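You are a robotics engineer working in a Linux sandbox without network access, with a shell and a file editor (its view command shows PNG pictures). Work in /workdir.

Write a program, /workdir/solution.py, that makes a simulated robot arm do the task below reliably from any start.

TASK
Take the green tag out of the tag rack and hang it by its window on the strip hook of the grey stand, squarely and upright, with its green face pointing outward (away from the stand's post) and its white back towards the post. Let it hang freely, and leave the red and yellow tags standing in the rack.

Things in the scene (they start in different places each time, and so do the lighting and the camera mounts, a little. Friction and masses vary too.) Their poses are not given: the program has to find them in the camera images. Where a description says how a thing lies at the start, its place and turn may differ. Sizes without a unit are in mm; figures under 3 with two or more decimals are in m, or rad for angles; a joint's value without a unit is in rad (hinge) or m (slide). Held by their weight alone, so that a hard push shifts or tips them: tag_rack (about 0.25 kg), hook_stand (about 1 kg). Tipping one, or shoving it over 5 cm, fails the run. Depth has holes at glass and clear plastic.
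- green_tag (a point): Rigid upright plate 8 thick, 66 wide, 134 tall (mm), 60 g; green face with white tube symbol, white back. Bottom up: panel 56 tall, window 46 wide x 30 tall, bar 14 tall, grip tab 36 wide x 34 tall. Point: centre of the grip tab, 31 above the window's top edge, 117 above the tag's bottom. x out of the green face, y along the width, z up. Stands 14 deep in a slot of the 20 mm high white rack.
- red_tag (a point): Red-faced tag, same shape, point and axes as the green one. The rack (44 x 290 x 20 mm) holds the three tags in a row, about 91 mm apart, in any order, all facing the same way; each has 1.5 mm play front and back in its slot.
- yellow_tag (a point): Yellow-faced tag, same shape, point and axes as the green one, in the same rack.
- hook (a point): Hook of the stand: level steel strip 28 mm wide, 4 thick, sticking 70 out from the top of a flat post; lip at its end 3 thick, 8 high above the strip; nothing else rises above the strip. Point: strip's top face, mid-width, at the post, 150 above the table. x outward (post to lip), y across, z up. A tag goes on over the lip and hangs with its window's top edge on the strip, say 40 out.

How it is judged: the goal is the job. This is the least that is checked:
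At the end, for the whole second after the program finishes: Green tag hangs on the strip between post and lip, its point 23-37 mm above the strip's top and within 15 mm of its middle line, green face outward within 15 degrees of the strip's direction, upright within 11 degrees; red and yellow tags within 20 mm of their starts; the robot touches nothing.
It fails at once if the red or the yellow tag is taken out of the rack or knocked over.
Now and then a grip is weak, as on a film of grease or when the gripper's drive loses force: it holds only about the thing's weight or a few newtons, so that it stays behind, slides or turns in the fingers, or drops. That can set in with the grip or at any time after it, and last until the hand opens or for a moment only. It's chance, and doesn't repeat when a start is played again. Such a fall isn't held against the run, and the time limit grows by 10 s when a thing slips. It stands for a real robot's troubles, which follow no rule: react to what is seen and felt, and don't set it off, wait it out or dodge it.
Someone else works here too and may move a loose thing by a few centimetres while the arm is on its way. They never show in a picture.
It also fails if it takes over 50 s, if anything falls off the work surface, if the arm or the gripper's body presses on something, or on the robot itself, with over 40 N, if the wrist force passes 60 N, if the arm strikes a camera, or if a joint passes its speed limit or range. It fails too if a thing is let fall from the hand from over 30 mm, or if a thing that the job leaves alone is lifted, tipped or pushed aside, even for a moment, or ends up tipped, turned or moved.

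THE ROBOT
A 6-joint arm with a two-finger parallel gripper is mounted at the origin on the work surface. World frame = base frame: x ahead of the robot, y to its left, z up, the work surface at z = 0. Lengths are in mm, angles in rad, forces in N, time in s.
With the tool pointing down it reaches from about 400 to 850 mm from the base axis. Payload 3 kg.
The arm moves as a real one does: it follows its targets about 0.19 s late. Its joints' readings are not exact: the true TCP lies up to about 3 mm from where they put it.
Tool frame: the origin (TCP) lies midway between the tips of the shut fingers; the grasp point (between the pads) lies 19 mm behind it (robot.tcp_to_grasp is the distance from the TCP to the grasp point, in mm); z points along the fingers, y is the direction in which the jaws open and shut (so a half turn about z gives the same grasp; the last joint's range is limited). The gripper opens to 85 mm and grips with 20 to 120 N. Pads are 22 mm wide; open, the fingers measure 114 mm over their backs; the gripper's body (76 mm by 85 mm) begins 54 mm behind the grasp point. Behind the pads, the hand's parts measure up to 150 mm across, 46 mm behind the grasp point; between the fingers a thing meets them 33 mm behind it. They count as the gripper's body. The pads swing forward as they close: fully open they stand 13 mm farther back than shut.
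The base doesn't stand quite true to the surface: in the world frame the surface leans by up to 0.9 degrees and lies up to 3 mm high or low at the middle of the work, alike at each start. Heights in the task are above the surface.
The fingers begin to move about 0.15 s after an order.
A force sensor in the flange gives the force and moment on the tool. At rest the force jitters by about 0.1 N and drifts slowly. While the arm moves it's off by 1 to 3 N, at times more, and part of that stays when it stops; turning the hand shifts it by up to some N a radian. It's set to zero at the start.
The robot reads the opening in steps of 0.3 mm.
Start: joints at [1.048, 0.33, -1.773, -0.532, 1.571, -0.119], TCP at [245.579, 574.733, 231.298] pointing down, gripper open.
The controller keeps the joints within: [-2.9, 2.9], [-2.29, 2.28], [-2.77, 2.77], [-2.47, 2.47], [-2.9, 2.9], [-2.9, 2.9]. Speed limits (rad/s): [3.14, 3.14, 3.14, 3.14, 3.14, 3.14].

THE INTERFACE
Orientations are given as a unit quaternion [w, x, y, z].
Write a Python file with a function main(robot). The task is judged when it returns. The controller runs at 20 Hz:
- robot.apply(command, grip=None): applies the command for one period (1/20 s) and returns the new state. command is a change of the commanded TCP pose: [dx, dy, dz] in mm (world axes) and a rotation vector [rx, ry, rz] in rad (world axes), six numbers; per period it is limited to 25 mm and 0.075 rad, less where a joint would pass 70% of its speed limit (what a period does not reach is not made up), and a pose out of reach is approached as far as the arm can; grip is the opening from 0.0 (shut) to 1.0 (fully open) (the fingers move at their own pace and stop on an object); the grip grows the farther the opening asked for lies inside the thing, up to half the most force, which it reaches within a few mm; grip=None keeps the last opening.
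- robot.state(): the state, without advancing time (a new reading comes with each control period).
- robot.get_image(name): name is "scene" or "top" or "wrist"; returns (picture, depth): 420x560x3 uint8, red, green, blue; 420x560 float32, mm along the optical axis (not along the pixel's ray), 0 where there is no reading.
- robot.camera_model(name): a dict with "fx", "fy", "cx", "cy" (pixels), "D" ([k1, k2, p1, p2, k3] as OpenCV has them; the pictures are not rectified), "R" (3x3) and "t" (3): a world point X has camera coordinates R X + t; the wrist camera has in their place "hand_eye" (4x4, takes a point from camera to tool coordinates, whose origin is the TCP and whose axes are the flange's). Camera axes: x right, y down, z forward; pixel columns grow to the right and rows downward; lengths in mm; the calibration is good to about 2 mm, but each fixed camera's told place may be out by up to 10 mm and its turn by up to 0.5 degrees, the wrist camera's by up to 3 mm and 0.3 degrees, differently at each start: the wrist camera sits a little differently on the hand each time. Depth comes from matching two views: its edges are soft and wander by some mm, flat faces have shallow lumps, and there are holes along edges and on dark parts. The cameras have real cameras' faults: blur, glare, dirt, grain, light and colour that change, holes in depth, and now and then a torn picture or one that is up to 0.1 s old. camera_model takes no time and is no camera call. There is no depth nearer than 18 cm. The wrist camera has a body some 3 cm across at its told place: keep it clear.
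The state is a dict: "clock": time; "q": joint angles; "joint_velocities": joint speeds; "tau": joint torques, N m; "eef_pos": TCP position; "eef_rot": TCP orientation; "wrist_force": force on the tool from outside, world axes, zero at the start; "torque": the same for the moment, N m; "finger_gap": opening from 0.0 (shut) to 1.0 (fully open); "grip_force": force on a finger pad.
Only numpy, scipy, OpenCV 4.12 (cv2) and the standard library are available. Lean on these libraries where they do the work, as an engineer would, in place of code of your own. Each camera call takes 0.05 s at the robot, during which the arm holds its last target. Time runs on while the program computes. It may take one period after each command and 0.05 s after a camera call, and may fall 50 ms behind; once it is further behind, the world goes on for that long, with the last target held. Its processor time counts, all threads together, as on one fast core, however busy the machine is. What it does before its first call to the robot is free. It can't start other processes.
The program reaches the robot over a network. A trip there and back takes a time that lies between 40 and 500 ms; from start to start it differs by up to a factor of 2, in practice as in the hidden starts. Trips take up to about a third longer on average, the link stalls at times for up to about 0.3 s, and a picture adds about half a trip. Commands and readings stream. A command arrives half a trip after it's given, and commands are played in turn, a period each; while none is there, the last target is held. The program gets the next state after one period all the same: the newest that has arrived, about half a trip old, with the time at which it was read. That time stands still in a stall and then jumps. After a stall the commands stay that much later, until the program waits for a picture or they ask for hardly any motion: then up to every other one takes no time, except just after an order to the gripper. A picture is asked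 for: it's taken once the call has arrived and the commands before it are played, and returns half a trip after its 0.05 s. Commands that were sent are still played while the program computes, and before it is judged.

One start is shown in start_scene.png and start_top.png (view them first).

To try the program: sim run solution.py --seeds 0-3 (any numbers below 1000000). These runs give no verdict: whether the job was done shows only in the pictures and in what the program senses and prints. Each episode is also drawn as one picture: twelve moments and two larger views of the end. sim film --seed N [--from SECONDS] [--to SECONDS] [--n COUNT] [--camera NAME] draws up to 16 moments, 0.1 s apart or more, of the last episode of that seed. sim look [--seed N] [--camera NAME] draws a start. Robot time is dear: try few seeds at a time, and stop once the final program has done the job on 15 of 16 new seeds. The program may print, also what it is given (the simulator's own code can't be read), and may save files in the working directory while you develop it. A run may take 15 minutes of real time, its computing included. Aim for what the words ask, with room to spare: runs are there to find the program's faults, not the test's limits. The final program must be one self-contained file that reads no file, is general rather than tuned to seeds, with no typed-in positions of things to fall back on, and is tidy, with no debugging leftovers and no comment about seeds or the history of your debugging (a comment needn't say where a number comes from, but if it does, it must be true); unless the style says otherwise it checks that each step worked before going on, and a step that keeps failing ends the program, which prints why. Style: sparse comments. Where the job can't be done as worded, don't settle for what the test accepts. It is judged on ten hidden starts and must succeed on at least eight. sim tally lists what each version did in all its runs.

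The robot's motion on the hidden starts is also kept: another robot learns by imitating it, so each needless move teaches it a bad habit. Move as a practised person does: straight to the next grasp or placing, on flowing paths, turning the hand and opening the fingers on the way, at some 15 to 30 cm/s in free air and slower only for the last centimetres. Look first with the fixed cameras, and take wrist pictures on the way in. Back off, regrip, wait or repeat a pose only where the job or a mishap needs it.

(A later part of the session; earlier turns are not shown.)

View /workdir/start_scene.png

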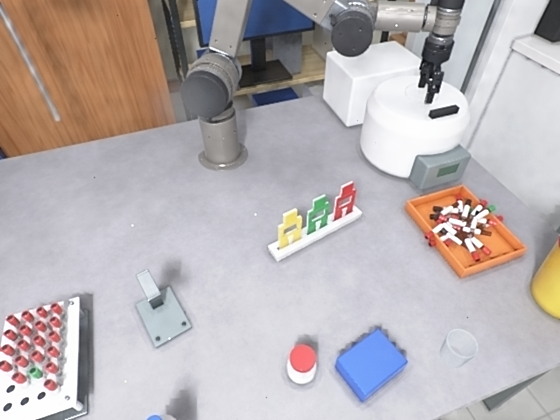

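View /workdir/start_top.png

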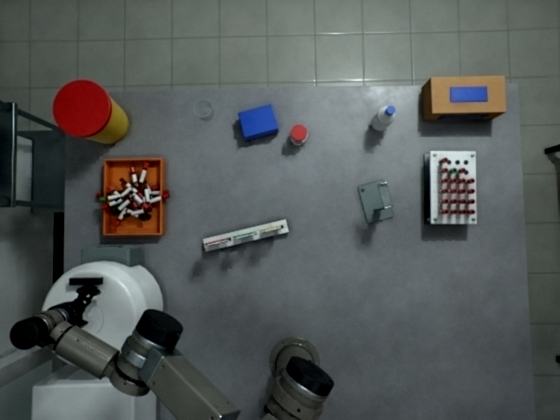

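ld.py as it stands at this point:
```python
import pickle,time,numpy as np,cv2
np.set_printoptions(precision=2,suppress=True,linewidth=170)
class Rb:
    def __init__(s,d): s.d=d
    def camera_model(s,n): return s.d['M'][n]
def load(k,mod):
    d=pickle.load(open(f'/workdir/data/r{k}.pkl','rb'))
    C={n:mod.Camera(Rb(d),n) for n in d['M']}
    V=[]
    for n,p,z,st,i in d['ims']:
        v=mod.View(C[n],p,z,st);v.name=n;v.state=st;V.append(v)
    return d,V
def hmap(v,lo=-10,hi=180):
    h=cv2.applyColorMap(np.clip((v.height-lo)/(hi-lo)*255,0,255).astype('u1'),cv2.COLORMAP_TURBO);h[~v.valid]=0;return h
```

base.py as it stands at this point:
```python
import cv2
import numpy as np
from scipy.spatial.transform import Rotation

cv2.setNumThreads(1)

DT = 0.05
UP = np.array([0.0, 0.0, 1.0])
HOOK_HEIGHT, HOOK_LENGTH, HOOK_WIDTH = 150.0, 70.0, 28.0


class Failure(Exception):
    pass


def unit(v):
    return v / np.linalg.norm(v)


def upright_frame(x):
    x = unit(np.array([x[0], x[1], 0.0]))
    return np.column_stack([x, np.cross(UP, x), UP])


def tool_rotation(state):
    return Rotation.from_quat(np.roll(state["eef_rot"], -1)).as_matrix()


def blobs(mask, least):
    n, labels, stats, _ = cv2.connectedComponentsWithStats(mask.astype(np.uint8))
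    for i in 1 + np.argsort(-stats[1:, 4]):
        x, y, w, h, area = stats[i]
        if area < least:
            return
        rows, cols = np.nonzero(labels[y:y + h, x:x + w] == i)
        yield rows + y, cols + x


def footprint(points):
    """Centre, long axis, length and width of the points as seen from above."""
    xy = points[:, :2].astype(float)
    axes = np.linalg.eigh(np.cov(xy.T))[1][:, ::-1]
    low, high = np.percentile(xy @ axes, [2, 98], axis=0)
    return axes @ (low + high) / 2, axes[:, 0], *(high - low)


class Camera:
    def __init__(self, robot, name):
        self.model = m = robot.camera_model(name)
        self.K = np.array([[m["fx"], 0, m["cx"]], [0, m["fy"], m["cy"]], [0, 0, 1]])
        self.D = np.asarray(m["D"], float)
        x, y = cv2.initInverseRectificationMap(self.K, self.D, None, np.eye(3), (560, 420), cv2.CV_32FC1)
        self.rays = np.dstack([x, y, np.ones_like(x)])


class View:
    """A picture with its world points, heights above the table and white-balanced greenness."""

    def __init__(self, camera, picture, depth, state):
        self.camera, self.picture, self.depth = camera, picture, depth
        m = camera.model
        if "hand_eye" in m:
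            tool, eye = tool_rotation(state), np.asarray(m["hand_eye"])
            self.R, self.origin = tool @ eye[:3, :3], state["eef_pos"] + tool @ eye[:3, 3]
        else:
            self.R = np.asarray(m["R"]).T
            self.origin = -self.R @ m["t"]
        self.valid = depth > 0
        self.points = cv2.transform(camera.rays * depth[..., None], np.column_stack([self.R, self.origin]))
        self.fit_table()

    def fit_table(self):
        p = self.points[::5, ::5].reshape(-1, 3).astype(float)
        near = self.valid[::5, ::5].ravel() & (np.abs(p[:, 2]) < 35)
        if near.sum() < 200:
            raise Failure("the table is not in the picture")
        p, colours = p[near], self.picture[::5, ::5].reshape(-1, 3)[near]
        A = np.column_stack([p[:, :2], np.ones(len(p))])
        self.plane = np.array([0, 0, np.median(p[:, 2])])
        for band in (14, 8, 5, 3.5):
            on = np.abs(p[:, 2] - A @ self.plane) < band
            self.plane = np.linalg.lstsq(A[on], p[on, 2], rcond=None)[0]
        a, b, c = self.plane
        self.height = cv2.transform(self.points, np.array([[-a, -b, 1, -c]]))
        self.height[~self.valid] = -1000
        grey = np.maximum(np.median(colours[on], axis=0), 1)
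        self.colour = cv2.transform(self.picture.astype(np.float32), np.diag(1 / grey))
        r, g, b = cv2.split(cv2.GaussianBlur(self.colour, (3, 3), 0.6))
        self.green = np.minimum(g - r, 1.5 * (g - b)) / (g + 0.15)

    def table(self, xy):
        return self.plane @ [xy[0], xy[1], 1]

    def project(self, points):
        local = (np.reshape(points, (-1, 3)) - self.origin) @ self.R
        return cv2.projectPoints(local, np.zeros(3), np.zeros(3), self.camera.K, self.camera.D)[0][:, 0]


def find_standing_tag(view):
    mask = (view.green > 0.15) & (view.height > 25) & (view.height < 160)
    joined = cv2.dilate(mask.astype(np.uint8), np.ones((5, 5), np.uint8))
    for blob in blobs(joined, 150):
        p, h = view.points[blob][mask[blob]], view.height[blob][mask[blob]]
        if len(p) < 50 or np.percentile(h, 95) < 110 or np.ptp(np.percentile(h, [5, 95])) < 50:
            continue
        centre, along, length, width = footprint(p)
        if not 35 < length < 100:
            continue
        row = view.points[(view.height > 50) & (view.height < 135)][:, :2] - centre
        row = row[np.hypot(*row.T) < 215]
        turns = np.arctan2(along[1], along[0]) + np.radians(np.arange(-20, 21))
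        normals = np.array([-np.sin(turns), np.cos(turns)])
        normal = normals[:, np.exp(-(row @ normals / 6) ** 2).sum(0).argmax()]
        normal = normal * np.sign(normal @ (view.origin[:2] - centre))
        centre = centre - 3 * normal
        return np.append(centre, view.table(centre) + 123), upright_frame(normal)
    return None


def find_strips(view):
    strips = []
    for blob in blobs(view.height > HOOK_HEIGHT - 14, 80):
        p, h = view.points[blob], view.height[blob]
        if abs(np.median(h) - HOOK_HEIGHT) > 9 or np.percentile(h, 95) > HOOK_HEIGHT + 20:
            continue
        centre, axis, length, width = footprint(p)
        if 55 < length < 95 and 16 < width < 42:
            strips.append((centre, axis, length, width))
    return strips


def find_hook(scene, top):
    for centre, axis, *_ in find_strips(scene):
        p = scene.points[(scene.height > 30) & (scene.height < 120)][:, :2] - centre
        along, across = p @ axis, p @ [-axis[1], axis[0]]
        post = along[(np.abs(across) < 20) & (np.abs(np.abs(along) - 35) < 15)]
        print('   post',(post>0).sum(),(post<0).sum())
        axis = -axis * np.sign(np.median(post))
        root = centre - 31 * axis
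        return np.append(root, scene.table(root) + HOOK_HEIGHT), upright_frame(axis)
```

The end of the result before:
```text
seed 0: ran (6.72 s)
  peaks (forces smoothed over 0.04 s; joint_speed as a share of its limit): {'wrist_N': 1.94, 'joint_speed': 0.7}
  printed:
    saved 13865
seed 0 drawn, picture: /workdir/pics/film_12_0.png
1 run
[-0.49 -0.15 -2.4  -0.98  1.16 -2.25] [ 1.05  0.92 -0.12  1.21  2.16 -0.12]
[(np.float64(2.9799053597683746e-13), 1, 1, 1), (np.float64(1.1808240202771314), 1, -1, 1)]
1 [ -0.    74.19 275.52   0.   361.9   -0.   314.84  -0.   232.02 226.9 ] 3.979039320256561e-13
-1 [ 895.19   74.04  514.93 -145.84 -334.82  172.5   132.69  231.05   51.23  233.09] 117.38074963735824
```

```bash
cd /workdir; python3 - <<'E'
b=open('base.py').read()
head=b[:b.index('def find_standing_tag')]
open('head.py','w').write(head)
E
cat > rest.py <<'E'
def pose(rotation, position):
    T = np.eye(4)
    T[:3, :3], T[:3, 3] = rotation, position
    return T


def at(T, local):
    return np.asarray(local, float) @ T[:3, :3].T + T[:3, 3]


def frame(view, xy, height, facing):
    z = unit(np.r_[-view.plane[:2], 1])
    y = unit(np.cross(z, np.r_[facing[:2], 0]))
    return pose(np.column_stack([np.cross(y, z), y, z]), np.r_[xy, view.table(xy) + height])


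def spot_tag(view):
    mask = (view.green > 0.12) & (view.height > 25) & (view.height < 160)
    for blob in blobs(cv2.dilate(mask.astype(np.uint8), np.ones((5, 5), np.uint8)), 150):
        p, h = view.points[blob][mask[blob]], view.height[blob][mask[blob]]
        if len(p) < 40 or np.percentile(h, 97) < 110 or np.percentile(h, 5) > 70:
            continue
        centre, along, length, _ = footprint(p)
        if not 30 < length < 110:
            continue
        row = view.points[(view.height > 50) & (view.height < 135)][:, :2] - centre
        row = row[np.hypot(*row.T) < 215]
        turns = np.arctan2(along[1], along[0]) + np.radians(np.arange(-20, 21))
        normals = np.array([-np.sin(turns), np.cos(turns)])
        normal = normals[:, np.exp(-(row @ normals / 6) ** 2).sum(0).argmax()]
        normal = normal * np.sign(normal @ (view.origin[:2] - centre))
        return frame(view, centre - 3 * normal, 123, normal)


def measure_tag(view, guess):
    for blob in blobs(np.abs(view.height - 140) < 7, 200):
        green = view.green[blob] > 0.2
        if green.mean() < 0.15:
            continue
        tab = view.points[blob][:, :2]
        centre, along, length, width = footprint(tab)
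        print('tab',centre,length,width)
        if not (31 < length < 41 and width < 14):
            continue
        p, h = view.points[::2, :, :2].reshape(-1, 2) - centre, view.height[::2].ravel()
        near = (np.abs(p @ [-along[1], along[0]]) < 55) & (np.abs(p @ along) < 130)
        rack, table = p[near & (np.abs(h - 20) < 3)], p[near & (np.abs(h) < 3)]
        low, high = np.percentile(rack @ along, [3, 97])
        table = table[(table @ along > low) & (table @ along < high)]
        p, votes = np.vstack([rack, table]), np.r_[np.ones(len(rack)), -np.ones(len(table))]
        band = np.clip(23.5 - np.abs(np.arange(-24, 24.1, 0.5)), 0, 3)
        fits = []
        for turn in np.arctan2(along[1], along[0]) + np.radians(np.arange(-6, 6.1, 0.4)):
            normal = np.array([-np.sin(turn), np.cos(turn)])
            bins = np.clip(np.rint(2 * p @ normal).astype(int) + 160, 0, 320)
            score = np.convolve(np.bincount(bins, votes, 321), band, "same")
            fits.append((score.max(), (score.argmax() - 160) / 2, normal))
        _, offset, normal = max(fits, key=lambda fit: fit[0])
        print('slot offset',offset,'dyaw',np.degrees(np.arcsin(normal@along)))
        side = np.sign((tab[green].mean(0) - tab.mean(0)) @ normal)
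        return frame(view, centre, 123, side * normal)


def find_hook(view, guess=None):
    for blob in blobs(view.height > HOOK_HEIGHT - 12, 80):
        p, h = view.points[blob], view.height[blob]
        if abs(np.median(h) - HOOK_HEIGHT) > 8 or np.percentile(h, 95) > HOOK_HEIGHT + 20:
            continue
        centre, axis, length, width = footprint(p)
        if not (62 < length < 90 and 18 < width < 36):
            continue
        print('strip',centre,length,width,np.median(h))
        p = view.points[(view.height > 30) & (view.height < 120)][:, :2] - centre
        along, across = p @ axis, p @ [-axis[1], axis[0]]
        post = along[(np.abs(across) < 20) & (np.abs(np.abs(along) - 35) < 15)]
        axis = axis * np.sign(-np.median(post) if len(post) > 30 else axis @ (view.origin[:2] - centre))
        return frame(view, centre - 32 * axis, HOOK_HEIGHT, axis)


def forward(q):
    pitch = np.cumsum([q[1], -q[2], q[3]])
    links = np.array([361.9, 314.8, 232.0])
    R = Rotation.from_euler("ZYX", [q[0], pitch[2] - np.pi / 2, q[4] + np.pi / 2]) * Rotation.from_euler("z", q[5])
    wrist = Rotation.from_euler("z", q[0]).apply([links @ np.sin(pitch), 74.2, 275.5 + links @ np.cos(pitch)])
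    return pose(R.as_matrix(), wrist + R.apply([0, 0, 226.9]))


def main(robot):
    C={n:Camera(robot,n) for n in ('scene','top','wrist')}
    arm=Arm(robot)
    look=lambda n: View(C[n],*robot.get_image(n),robot.state())
    def settle():
        for _ in range(25):
            if np.linalg.norm(arm.state['eef_pos']-arm.pos)<3: break
            arm.hold(1)
    S=look('scene');T=spot_tag(S);H=find_hook(S)
    G=np.array([[0,1,0],[1,0,0],[0,0,-1.]])
    a=at(T,[0,-12,117])
    arm.move([arm.pos+[0,0,45],np.r_[a[:2],275],a],T[:3,:3]@G,opening=40)
    settle();T=measure_tag(look('wrist'),T)
    arm.move([at(T,[0,0,70]),at(T,[0,0,-17])],T[:3,:3]@G,speed=150,radius=30)
    settle();arm.hold(16,0)
    a=at(H,[100,0,125])
    arm.move([np.r_[arm.pos[:2],a[2]]],);arm.move([a],H[:3,:3]@G);settle()
    H=find_hook(look('wrist'));look('scene');look('top')
    arm.move([at(H,[95,0,31])],H[:3,:3]@G);settle();look('wrist');look('scene')
    arm.move([at(H,[38,0,31]),at(H,[38,0,16])],speed=70,radius=8);settle();look('scene')
    arm.hold(10,35)
    arm.move([at(H,[38,0,115])]);settle();look('wrist');look('scene')
E
cat head.py motion.py rest.py > v1.py; cat v1.py rec.py > run.py; sim run run.py --seeds 23-26
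```

```text
seed 23: stopped at 9.80 s: the program stopped with an error, or used up its computing time (9.8 s, 0.07 s of it while the program computed)
  peaks (forces smoothed over 0.04 s; joint_speed as a share of its limit): {'wrist_N': 3.26, 'joint_speed': 0.23}
  printed:
    Traceback (most recent call last):
      File "/workdir/run.py", line 266, in main
        try: _main(r)
             ~~~~~^^^
      File "/workdir/run.py", line 245, in main
        arm.move([at(H,[95,0,31])],H[:3,:3]@G);settle();look('wrist');look('scene')
                  ~~^^^^^^^^^^^^^
      File "/workdir/run.py", line 147, in at
        return np.asarray(local, float) @ T[:3, :3].T + T[:3, 3]
                                          ~^^^^^^^^
    TypeError: 'NoneType' object is not subscriptable
    strip [ 583.78799161 -271.9562345 ] 74.0505543917941 24.139356890792698 147.8988
    tab [530.89409323 412.79507657] 35.20924124676253 7.166198372848555
    slot offset 1.0 dyaw 0.8000000000000024
    saved 3911
seed 24: ran (17.17 s, 0.07 s of it while the program computed)
  peaks (forces smoothed over 0.04 s; joint_speed as a share of its limit): {'wrist_N': 20.8, 'joint_speed': 0.36}; upsets: ['hook_stand was moved 35 mm at 10.3 s']
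  printed:
    strip [ 532.72537433 -262.40297639] 73.24927447249064 23.585789544428962 147.7153
    tab [433.69463489 159.21296775] 33.902056496769674 7.486285325934034
    slot offset 1.5 dyaw -0.40000000000000147
    strip [ 525.79947317 -263.80193336] 66.3372204277619 27.70504377575594 149.43037
    saved 34026
seed 25: ran (16.12 s, 0.08 s of it while the program computed)
  peaks (forces smoothed over 0.04 s; joint_speed as a share of its limit): {'wrist_N': 3.78, 'joint_speed': 0.34}
  printed:
    strip [ 623.3281237  -331.86963966] 71.90041890215764 24.435980022226403 147.58124
    tab [468.99047718  82.14190519] 34.23217871221462 7.153473662805538
    slot offset 1.5 dyaw 1.200000000000002
    strip [ 620.83978212 -328.14308243] 64.8351731543205 27.34548781660925 149.4548
    saved 24731
seed 26: stopped at 2.63 s: the program stopped with an error, or used up its computing time (2.63 s, 0.07 s of it while the program computed)
  peaks (forces smoothed over 0.04 s; joint_speed as a share of its limit): {'wrist_N': 1.16, 'joint_speed': 0.35}
  printed:
    Traceback (most recent call last):
      File "/workdir/run.py", line 266, in main
        try: _main(r)
             ~~~~~^^^
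      File "/workdir/run.py", line 240, in main
        arm.move([at(T,[0,0,70]),at(T,[0,0,-17])],T[:3,:3]@G,speed=150,radius=30)
                  ~~^^^^^^^^^^^^
      File "/workdir/run.py", line 147, in at
        return np.asarray(local, float) @ T[:3, :3].T + T[:3, 3]
                                          ~^^^^^^^^
    TypeError: 'NoneType' object is not subscriptable
    strip [602.75731266 -92.69992938] 71.18612465934018 28.361632254661686 150.11261
    saved 19824
seed 23 drawn, picture: /workdir/pics/film_16_23.png
seed 24 drawn, picture: /workdir/pics/film_16_24.png
seed 25 drawn, picture: /workdir/pics/film_16_25.png
seed 26 drawn, picture: /workdir/pics/film_16_26.png
4 run
```

```bash
cd /workdir; python3 -c "
from ld import *;import v1
A=[]
for k,ii in ((3911,[2]),(19824,[1]),(24731,[2,5,8]),(34026,[5])):
    d,V=load(k,v1)
    print(k,[(v.name,v.state['clock']) for v in V])
    A+=[np.vstack([V[i].picture[...,::-1],hmap(V[i],hi=230)]) for i in ii]
cv2.imwrite('m.png',np.vstack([np.hstack(A[:3]),np.hstack(A[3:])]))
A=[]
for k in (24731,34026):
    d,V=load(k,v1);r=[]
    for i in (3,6,7,9):
        v=V[i];u,w=v.project(v.state['eef_pos']-[0,0,50])[0].astype(int)
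        r.append(np.vstack([cv2.resize(cv2.getRectSubPix(np.ascontiguousarray(a),(140,140),(u+.5,w+.5)),None,fx=3,fy=3) for a in (v.picture[...,::-1],hmap(v,hi=300))]))
    A.append(np.hstack(r))
cv2.imwrite('m2.png',np.vstack(A))
d,V=load(24731,v1)
c=np.cumsum([l[0][:3] for l in d['log']],0)+d['ims'][0][3]['eef_pos']
for i in range(60,len(c),2): s=d['log'][i][2];print(i,s['clock'],c[i],s['eef_pos']-c[i],s['wrist_force'],s['torque'],round(s['finger_gap']*85,1),round(s['grip_force'],1))
"
```

View /workdir/m.png

View /workdir/m2.png

View /workdir/pics/film_16_24.png

```text
3911 [('scene', 0.1667), ('wrist', 2.45), ('wrist', 9.5417), ('scene', 9.65), ('top', 9.775)]
19824 [('scene', 0.1917), ('wrist', 2.6)]
24731 [('scene', 0.2167), ('wrist', 3.35), ('wrist', 9.5333), ('scene', 9.6583), ('top', 9.775), ('wrist', 11.0083), ('scene', 11.1417), ('scene', 12.8833), ('wrist', 14.6667), ('scene', 14.8)]
34026 [('scene', 0.225), ('wrist', 3.15), ('wrist', 9.3917), ('scene', 9.5583), ('top', 9.7333), ('wrist', 11.025), ('scene', 11.1917), ('scene', 13.8), ('wrist', 15.6667), ('scene', 15.8417)]
60 3.4 [456.71  73.07 236.3 ] [0.13 0.25 1.93] [-0.34 -0.    0.69] [ 0.   -0.02 -0.  ] 40.0 0.0
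62 3.5 [458.4   74.26 230.88] [-1.6  -1.03  6.98] [ 0.06 -0.2   0.36] [ 0.   -0.02  0.  ] 40.0 0.0
64 3.5917 [461.8   76.64 220.01] [-4.65 -3.42 16.78] [0.4  0.7  0.82] [-0.01 -0.02  0.  ] 40.0 0.0
66 3.7 [465.44  79.21 205.93] [-6.59 -5.98 26.16] [-0.26  0.75  1.18] [ 0.   -0.02  0.  ] 40.0 0.0
68 3.8 [467.96  81.01 191.49] [-6.07 -7.78 31.72] [-0.11  0.6  -0.37] [-0.   -0.02  0.  ] 40.0 0.0
70 3.9 [469.32  82.03 176.82] [-4.14 -7.56 34.33] [-0.03 -1.03 -0.16] [-0.   -0.02  0.  ] 40.0 0.0
72 4.0 [469.54  82.27 162.06] [-1.65 -6.27 35.47] [ 0.43  0.96 -0.73] [ 0.01 -0.02  0.  ] 40.0 0.0
74 4.1 [469.33  82.22 147.29] [ 0.33 -5.12 35.9 ] [ 0.15 -0.8   0.37] [ 0.01 -0.02 -0.01] 40.0 0.0
76 4.2 [469.12  82.17 132.51] [ 1.31 -4.58 36.02] [ 0.59 -1.07  1.54] [ 0.01 -0.03 -0.  ] 40.0 0.0
78 4.3 [468.92  82.12 118.59] [ 1.7  -4.42 35.22] [-0.3   0.25  1.32] [ 0.01 -0.03 -0.  ] 40.0 0.0
80 4.3917 [468.79  82.09 109.86] [ 1.75 -4.39 30.46] [0.05 0.09 1.17] [ 0.01 -0.02  0.01] 40.0 0.0
82 4.5 [468.75  82.08 106.95] [ 1.49 -4.39 18.7 ] [ 0.63 -0.37  0.35] [ 0.01 -0.02 -0.  ] 40.0 0.0
84 4.6 [468.75  82.08 106.95] [ 1.12 -4.39  8.83] [-0.26 -0.12  0.17] [ 0.   -0.02  0.  ] 40.0 0.0
86 4.7 [468.75  82.08 106.95] [ 0.88 -4.27  3.63] [-0.61 -0.17  0.43] [-0.01 -0.03 -0.  ] 40.0 0.0
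88 4.8 [468.75  82.08 106.95] [ 0.68 -3.16  1.67] [-0.52  0.08  0.47] [-0.   -0.03  0.  ] 40.0 0.0
90 4.9 [468.75  82.08 106.95] [ 0.53 -2.14  1.01] [-0.24  0.12  0.36] [ 0.   -0.02  0.  ] 40.0 0.0
92 5.0 [468.75  82.08 106.95] [ 0.4  -1.    0.77] [-0.28 -0.2   0.34] [ 0.01 -0.02 -0.  ] 40.0 0.0
94 5.1 [468.75  82.08 106.95] [ 0.32 -0.46  0.68] [-0.26 -0.26  0.4 ] [ 0.01 -0.03 -0.  ] 35.3 0.0
96 5.2 [468.75  82.08 106.95] [ 0.27 -0.15  0.63] [-0.38 -0.1   0.5 ] [ 0.   -0.03 -0.  ] 20.5 0.0
98 5.2917 [468.75  82.08 106.95] [ 0.32 -0.01  0.68] [ 0.55 -0.62  6.6 ] [-0.08 -0.2  -0.11] 7.4 51.3
100 5.4 [468.75  82.08 106.95] [ 0.34 -0.01  0.7 ] [-0.06 -0.26  0.51] [-0.   -0.11 -0.01] 7.1 59.1
102 5.5 [468.75  82.08 106.95] [ 0.34 -0.01  0.7 ] [ 0.11 -0.05  0.6 ] [-0.03 -0.15 -0.01] 7.1 59.1
104 5.5917 [468.75  82.08 106.95] [ 0.34 -0.01  0.7 ] [ 0.34 -0.31 -0.62] [-0.01 -0.2  -0.01] 7.7 10.2
106 5.7 [468.75  82.08 107.64] [ 0.35 -0.01  0.01] [ 0.28 -0.18  0.53] [ 0.02 -0.16 -0.02] 8.1 2.2
108 5.8 [468.75  82.08 113.17] [ 0.34  0.23 -5.52] [ 0.02 -0.4   0.13] [-0.03 -0.16 -0.02] 8.1 2.1
110 5.9 [468.75  82.08 124.22] [  0.34   0.23 -16.56] [ 0.11 -0.2   0.  ] [-0.02 -0.18 -0.02] 8.1 2.1
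112 6.0 [468.75  82.08 140.81] [ -2.16   0.18 -31.34] [ 0.39  0.03 -0.35] [-0.01 -0.23 -0.01] 8.7 2.2
114 6.1 [468.75  82.08 162.92] [ -3.93   0.15 -45.75] [-1.65  0.07 -1.92] [-0.01 -0.01 -0.  ] 7.1 64.2
116 6.2 [468.75  82.08 189.44] [ -3.35   0.17 -58.58] [-0.45  1.1  -1.43] [ 0.   -0.02 -0.  ] 7.1 64.2
118 6.3 [468.75  82.08 215.95] [ -2.76   0.18 -66.54] [-0.39 -0.23 -1.02] [-0.   -0.03  0.  ] 7.1 64.2
120 6.3917 [468.75  82.08 238.07] [ -2.03   0.19 -67.6 ] [ 0.42  0.32 -1.17] [ 0.   -0.03 -0.  ] 7.1 64.2
122 6.5 [468.75  82.08 254.65] [ -1.33   0.21 -57.41] [-0.83 -0.08  0.24] [-0.   -0.03 -0.  ] 7.1 64.2
124 6.6 [468.75  82.08 265.71] [ -1.09   0.21 -45.61] [-0.2  -0.48 -1.13] [ 0.   -0.03  0.  ] 7.1 64.2
126 6.7 [468.75  82.08 271.24] [ -1.16   0.21 -32.42] [-0.1  -0.82  0.14] [-0.   -0.02  0.  ] 7.1 64.2
128 6.8 [469.31  81.01 271.93] [ -1.94   1.27 -19.78] [-0.08  0.54 -0.28] [-0.   -0.02 -0.  ] 7.1 64.2
130 6.9 [471.84  76.24 271.93] [ -4.64   6.04 -11.39] [-0.42  0.42 -0.75] [-0.01 -0.02  0.  ] 7.1 64.2
132 7.0 [477.31  65.93 271.93] [-9.33 16.36 -5.72] [-0.22  0.08  0.23] [-0.   -0.01  0.01] 7.1 64.2
134 7.1 [485.53  50.44 271.93] [-15.79  31.08  -2.43] [-0.8   0.45 -1.3 ] [ 0.05 -0.01  0.  ] 7.1 64.2
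136 7.2 [496.48  29.78 271.93] [-22.27  44.44   1.75] [0.3  0.37 0.43] [0.05 0.   0.01] 7.1 64.2
138 7.225 [509.36   5.5  271.93] [-33.6   65.97   2.31] [1.   0.27 0.67] [0.04 0.01 0.01] 7.1 64.2
140 7.225 [522.31 -18.92 271.93] [-46.55  90.39   2.31] [1.   0.27 0.67] [0.04 0.01 0.01] 7.1 64.2
142 7.5 [535.26 -43.34 271.93] [-38.18  72.66   1.07] [-0.35  0.97 -0.92] [-0.02 -0.03  0.01] 7.1 64.2
144 7.6 [548.21 -67.76 271.93] [-44.63  84.56   0.4 ] [-0.54  1.41 -1.63] [ 0.06  0.01 -0.  ] 7.1 64.2
146 7.7 [561.16 -92.18 271.93] [-47.55  90.38   0.07] [ 0.37 -0.02 -2.08] [ 0.02 -0.   -0.  ] 7.1 64.2
148 7.8 [ 574.1  -116.6   271.93] [-48.47  92.81   0.13] [-1.22  1.05 -0.88] [-0.01 -0.01  0.01] 7.1 64.2
150 7.8917 [ 587.05 -141.02  271.93] [-49.44  95.73   0.54] [-0.45 -0.65  0.02] [-0.   -0.01  0.01] 7.1 64.2
152 8.0 [ 600.   -165.44  271.93] [-47.51  93.79   1.55] [0.55 0.83 0.52] [-0.02 -0.02  0.  ] 7.1 64.2
154 8.1 [ 612.95 -189.86  271.93] [-46.39  93.44   2.83] [1.64 0.12 1.21] [-0.01 -0.04 -0.  ] 7.1 64.2
156 8.2 [ 625.9  -214.28  271.93] [-46.49  93.44   2.74] [-0.59  0.32 -0.83] [-0.01 -0.02  0.01] 7.1 64.2
158 8.2833 [ 638.85 -238.7   271.93] [-48.61  97.46   2.8 ] [ 0.49 -0.14  0.99] [-0.01 -0.02  0.  ] 7.1 64.2
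160 8.2833 [ 651.8  -263.12  271.93] [-61.56 121.88   2.8 ] [ 0.49 -0.14  0.99] [-0.01 -0.02  0.  ] 7.1 64.2
162 8.2833 [ 664.67 -287.4   271.93] [-74.43 146.16   2.8 ] [ 0.49 -0.14  0.99] [-0.01 -0.02  0.  ] 7.1 64.2
164 8.6083 [ 675.63 -308.06  271.93] [-44.72  88.93   2.74] [-1.   -0.39 -0.58] [-0.09 -0.05  0.  ] 7.1 64.2
166 8.7083 [ 683.85 -323.55  271.93] [-43.94  87.45   2.74] [-0.45  0.76  0.43] [ 0.02 -0.    0.  ] 7.1 64.2
168 8.8 [ 689.31 -333.86  271.93] [-39.35  79.36   3.02] [-1.55 -0.12 -0.69] [ 0.01 -0.    0.  ] 7.1 64.2
170 8.8917 [ 691.84 -338.63  271.93] [-31.02  63.88   3.1 ] [ 0.78 -0.24 -1.23] [-0.02 -0.03 -0.  ] 7.1 64.2
172 9.0 [ 692.41 -339.7   271.93] [-19.78  42.41   2.97] [ 0.26  0.8  -1.02] [-0.04 -0.04  0.01] 7.1 64.2
174 9.1 [ 692.41 -339.7   271.93] [-11.18  25.19   2.77] [ 1.27 -1.22 -1.99] [-0.05 -0.03  0.  ] 7.1 64.2
176 9.1917 [ 692.41 -339.7   271.93] [-5.37 13.78  2.56] [ 0.18 -0.56 -0.56] [-0.06 -0.04  0.  ] 7.1 64.2
178 9.3 [ 692.41 -339.7   271.93] [-1.33  5.73  2.36] [ 0.11 -0.44 -0.88] [-0.04 -0.03  0.  ] 7.1 64.2
180 9.4 [ 692.41 -339.7   271.93] [-0.1   2.24  1.79] [-0.19 -0.56  0.02] [-0.03 -0.03 -0.  ] 7.1 64.2
182 9.875 [ 692.15 -339.47  269.17] [0.58 0.04 3.47] [-0.39  0.05 -0.47] [-0.   -0.02  0.  ] 7.1 64.2
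184 9.975 [ 691.37 -338.8   260.91] [ 1.34 -0.67 11.64] [-0.2   0.29 -0.45] [-0.   -0.02  0.  ] 7.1 64.2
186 10.075 [ 690.07 -337.67  247.13] [ 2.59 -1.79 24.9 ] [-0.49  0.5   0.6 ] [-0.   -0.01 -0.  ] 7.1 64.2
188 10.1833 [ 688.25 -336.08  227.84] [ 4.07 -3.15 37.4 ] [ 0.4  -0.11 -0.11] [-0.01 -0.04  0.  ] 7.1 64.2
190 10.275 [ 686.43 -334.5   208.55] [ 4.69 -4.   45.25] [-0.2   0.98  0.4 ] [-0.   -0.02  0.  ] 7.1 64.2
192 10.375 [ 685.12 -333.37  194.77] [ 4.46 -4.2  42.75] [ 0.82 -1.05 -0.54] [ 0.   -0.02  0.  ] 7.1 64.2
194 10.475 [ 684.34 -332.69  186.51] [ 3.43 -3.77 33.25] [-0.99 -0.19  0.01] [ 0.   -0.03 -0.  ] 7.1 64.2
196 10.575 [ 684.08 -332.47  183.75] [ 2.05 -3.   20.95] [-0.87 -0.78 -0.96] [-0.01 -0.02  0.01] 7.1 64.2
198 10.675 [ 684.08 -332.47  183.75] [ 0.85 -2.26 10.38] [-0.4   0.36 -0.56] [ 0.01 -0.03 -0.  ] 7.1 64.2
200 10.7667 [ 684.08 -332.47  183.75] [ 0.14 -1.82  4.89] [-0.15 -0.21  0.11] [-0.   -0.02  0.01] 7.1 64.2
202 10.875 [ 684.08 -332.47  183.75] [-0.24 -1.59  2.27] [-0.46 -0.02 -0.05] [-0.01 -0.03 -0.  ] 7.1 64.2
204 11.2417 [ 681.33 -332.27  183.78] [ 2.26 -1.5   0.7 ] [-0.36 -0.22  0.07] [-0.01 -0.03  0.  ] 7.1 64.2
206 11.3333 [ 674.77 -331.81  183.87] [ 8.67 -1.58  0.08] [-0.15 -0.1   0.02] [-0.01 -0.04 -0.  ] 7.1 64.2
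208 11.4417 [ 668.08 -331.33  183.95] [12.85 -0.44 -4.44] [ 0.22 -1.02 -0.9 ] [-0.02 -0.05 -0.  ] 7.1 64.2
210 11.5417 [ 661.39 -330.86  184.04] [15.56  1.56 -5.31] [ 0.39 -0.15 -0.02] [ 0.03 -0.06 -0.  ] 7.1 64.2
212 11.6417 [ 654.7  -330.39  184.13] [17.14  1.71 -3.07] [-0.14  0.7   0.39] [-0.   -0.03  0.01] 7.1 64.2
214 11.7417 [ 648.01 -329.91  184.21] [17.28  0.78 -1.54] [ 0.89 -0.62  0.13] [ 0.   -0.01  0.  ] 7.1 64.2
216 11.8417 [ 641.32 -329.44  184.3 ] [17.13 -0.01 -0.65] [-0.02  0.53 -0.34] [-0.01 -0.01  0.  ] 7.1 64.2
218 11.9333 [ 634.62 -328.96  184.37] [17.54 -0.53 -0.18] [ 0.77  0.69 -0.15] [-0.01 -0.01  0.  ] 7.1 64.2
220 12.0417 [ 628.67 -328.55  181.85] [16.13 -0.74  2.73] [ 0.    0.15 -0.72] [-0.01 -0.02 -0.  ] 7.1 64.2
222 12.1417 [ 627.11 -328.48  175.46] [11.02 -0.5   9.16] [-0.06 -0.06 -0.46] [-0.   -0.01 -0.  ] 7.1 64.2
224 12.2417 [ 627.04 -328.5   170.18] [ 5.45 -0.2  12.64] [-0.92  0.2   0.59] [-0.01  0.   -0.  ] 7.1 64.2
226 12.3417 [ 627.03 -328.5   169.48] [ 2.16 -0.09  9.21] [-0.49 -0.41 -1.07] [ 0.01 -0.    0.  ] 7.1 64.2
228 12.4333 [ 627.03 -328.5   169.48] [ 1.2 -0.3  7.5] [ 0.24  0.24 -0.69] [-0.   -0.01  0.  ] 7.1 64.2
230 12.5417 [ 627.03 -328.5   169.48] [ 1.01 -0.35  6.76] [ 0.2  -0.2   0.56] [-0.01 -0.02 -0.  ] 7.1 64.2
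232 12.6417 [ 627.03 -328.5   169.48] [ 0.7  -0.14  4.58] [-0.38 -0.04 -0.6 ] [ 0.   -0.01  0.01] 7.1 64.2
234 12.7417 [ 627.03 -328.5   169.48] [0.48 0.   2.85] [-0.05 -0.08 -0.16] [-0.   -0.03  0.01] 7.1 64.2
236 12.975 [ 627.03 -328.5   169.48] [0.29 0.13 1.14] [ 0.06 -0.03 -0.47] [-0.01 -0.02  0.  ] 7.1 64.2
238 13.0833 [ 627.03 -328.5   169.48] [0.26 0.15 0.86] [-0.15 -0.04 -0.18] [ 0.   -0.01 -0.  ] 7.1 64.2
240 13.1833 [ 627.03 -328.5   169.48] [0.25 0.15 0.78] [-0.17 -0.09  0.4 ] [ 0.   -0.01 -0.  ] 20.2 0.0
242 13.2917 [ 627.03 -328.5   169.48] [0.24 0.16 0.7 ] [-0.06 -0.01  0.38] [ 0.01 -0.02 -0.  ] 34.7 0.0
244 13.3833 [ 627.03 -328.5   169.48] [0.23 0.16 0.65] [-0.03 -0.17  0.3 ] [ 0.   -0.02  0.  ] 35.0 0.0
246 13.4833 [ 627.07 -328.49  172.22] [ 0.19  0.15 -2.13] [-0.37 -0.13  0.32] [-0.   -0.01 -0.  ] 35.0 0.0
248 13.5833 [ 627.18 -328.46  180.44] [  0.09   0.12 -10.35] [ 0.08 -0.22  0.26] [-0.   -0.02  0.  ] 35.0 0.0
250 13.675 [ 627.36 -328.4   194.14] [ -0.1    0.06 -24.05] [-0.04 -0.41  0.49] [-0.01 -0.03 -0.  ] 35.0 0.0
252 13.7833 [ 627.61 -328.32  213.32] [ -2.5    1.41 -41.74] [-0.36 -0.11 -1.25] [ 0.01 -0.   -0.  ] 35.0 0.0
254 13.8833 [ 627.89 -328.23  234.9 ] [ -1.75   0.63 -49.63] [-0.71  0.81 -0.64] [-0.02 -0.04  0.  ] 35.0 0.0
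256 13.9833 [ 628.11 -328.16  251.34] [ -1.48   0.23 -49.86] [-0.6  -1.01 -1.28] [-0.   -0.03  0.  ] 35.0 0.0
258 14.075 [ 628.25 -328.11  262.31] [ -1.17  -0.11 -43.62] [-0.74 -0.38  0.22] [-0.   -0.02 -0.  ] 35.0 0.0
260 14.1833 [ 628.33 -328.09  267.77] [ -0.88  -0.37 -30.33] [-0.45  0.22  0.37] [ 0.   -0.02  0.  ] 35.0 0.0
262 14.2833 [ 628.33 -328.08  268.47] [ -0.78  -0.45 -17.98] [1.41 0.57 1.48] [-0.   -0.03 -0.01] 35.0 0.0
264 14.3833 [ 628.33 -328.08  268.47] [-0.7  -0.5  -9.05] [0.68 0.33 1.08] [-0.01 -0.02  0.  ] 35.0 0.0
266 14.4833 [ 628.33 -328.08  268.47] [-0.54 -0.61 -3.98] [ 0.25 -0.21  0.7 ] [-0.   -0.02 -0.  ] 35.0 0.0
```

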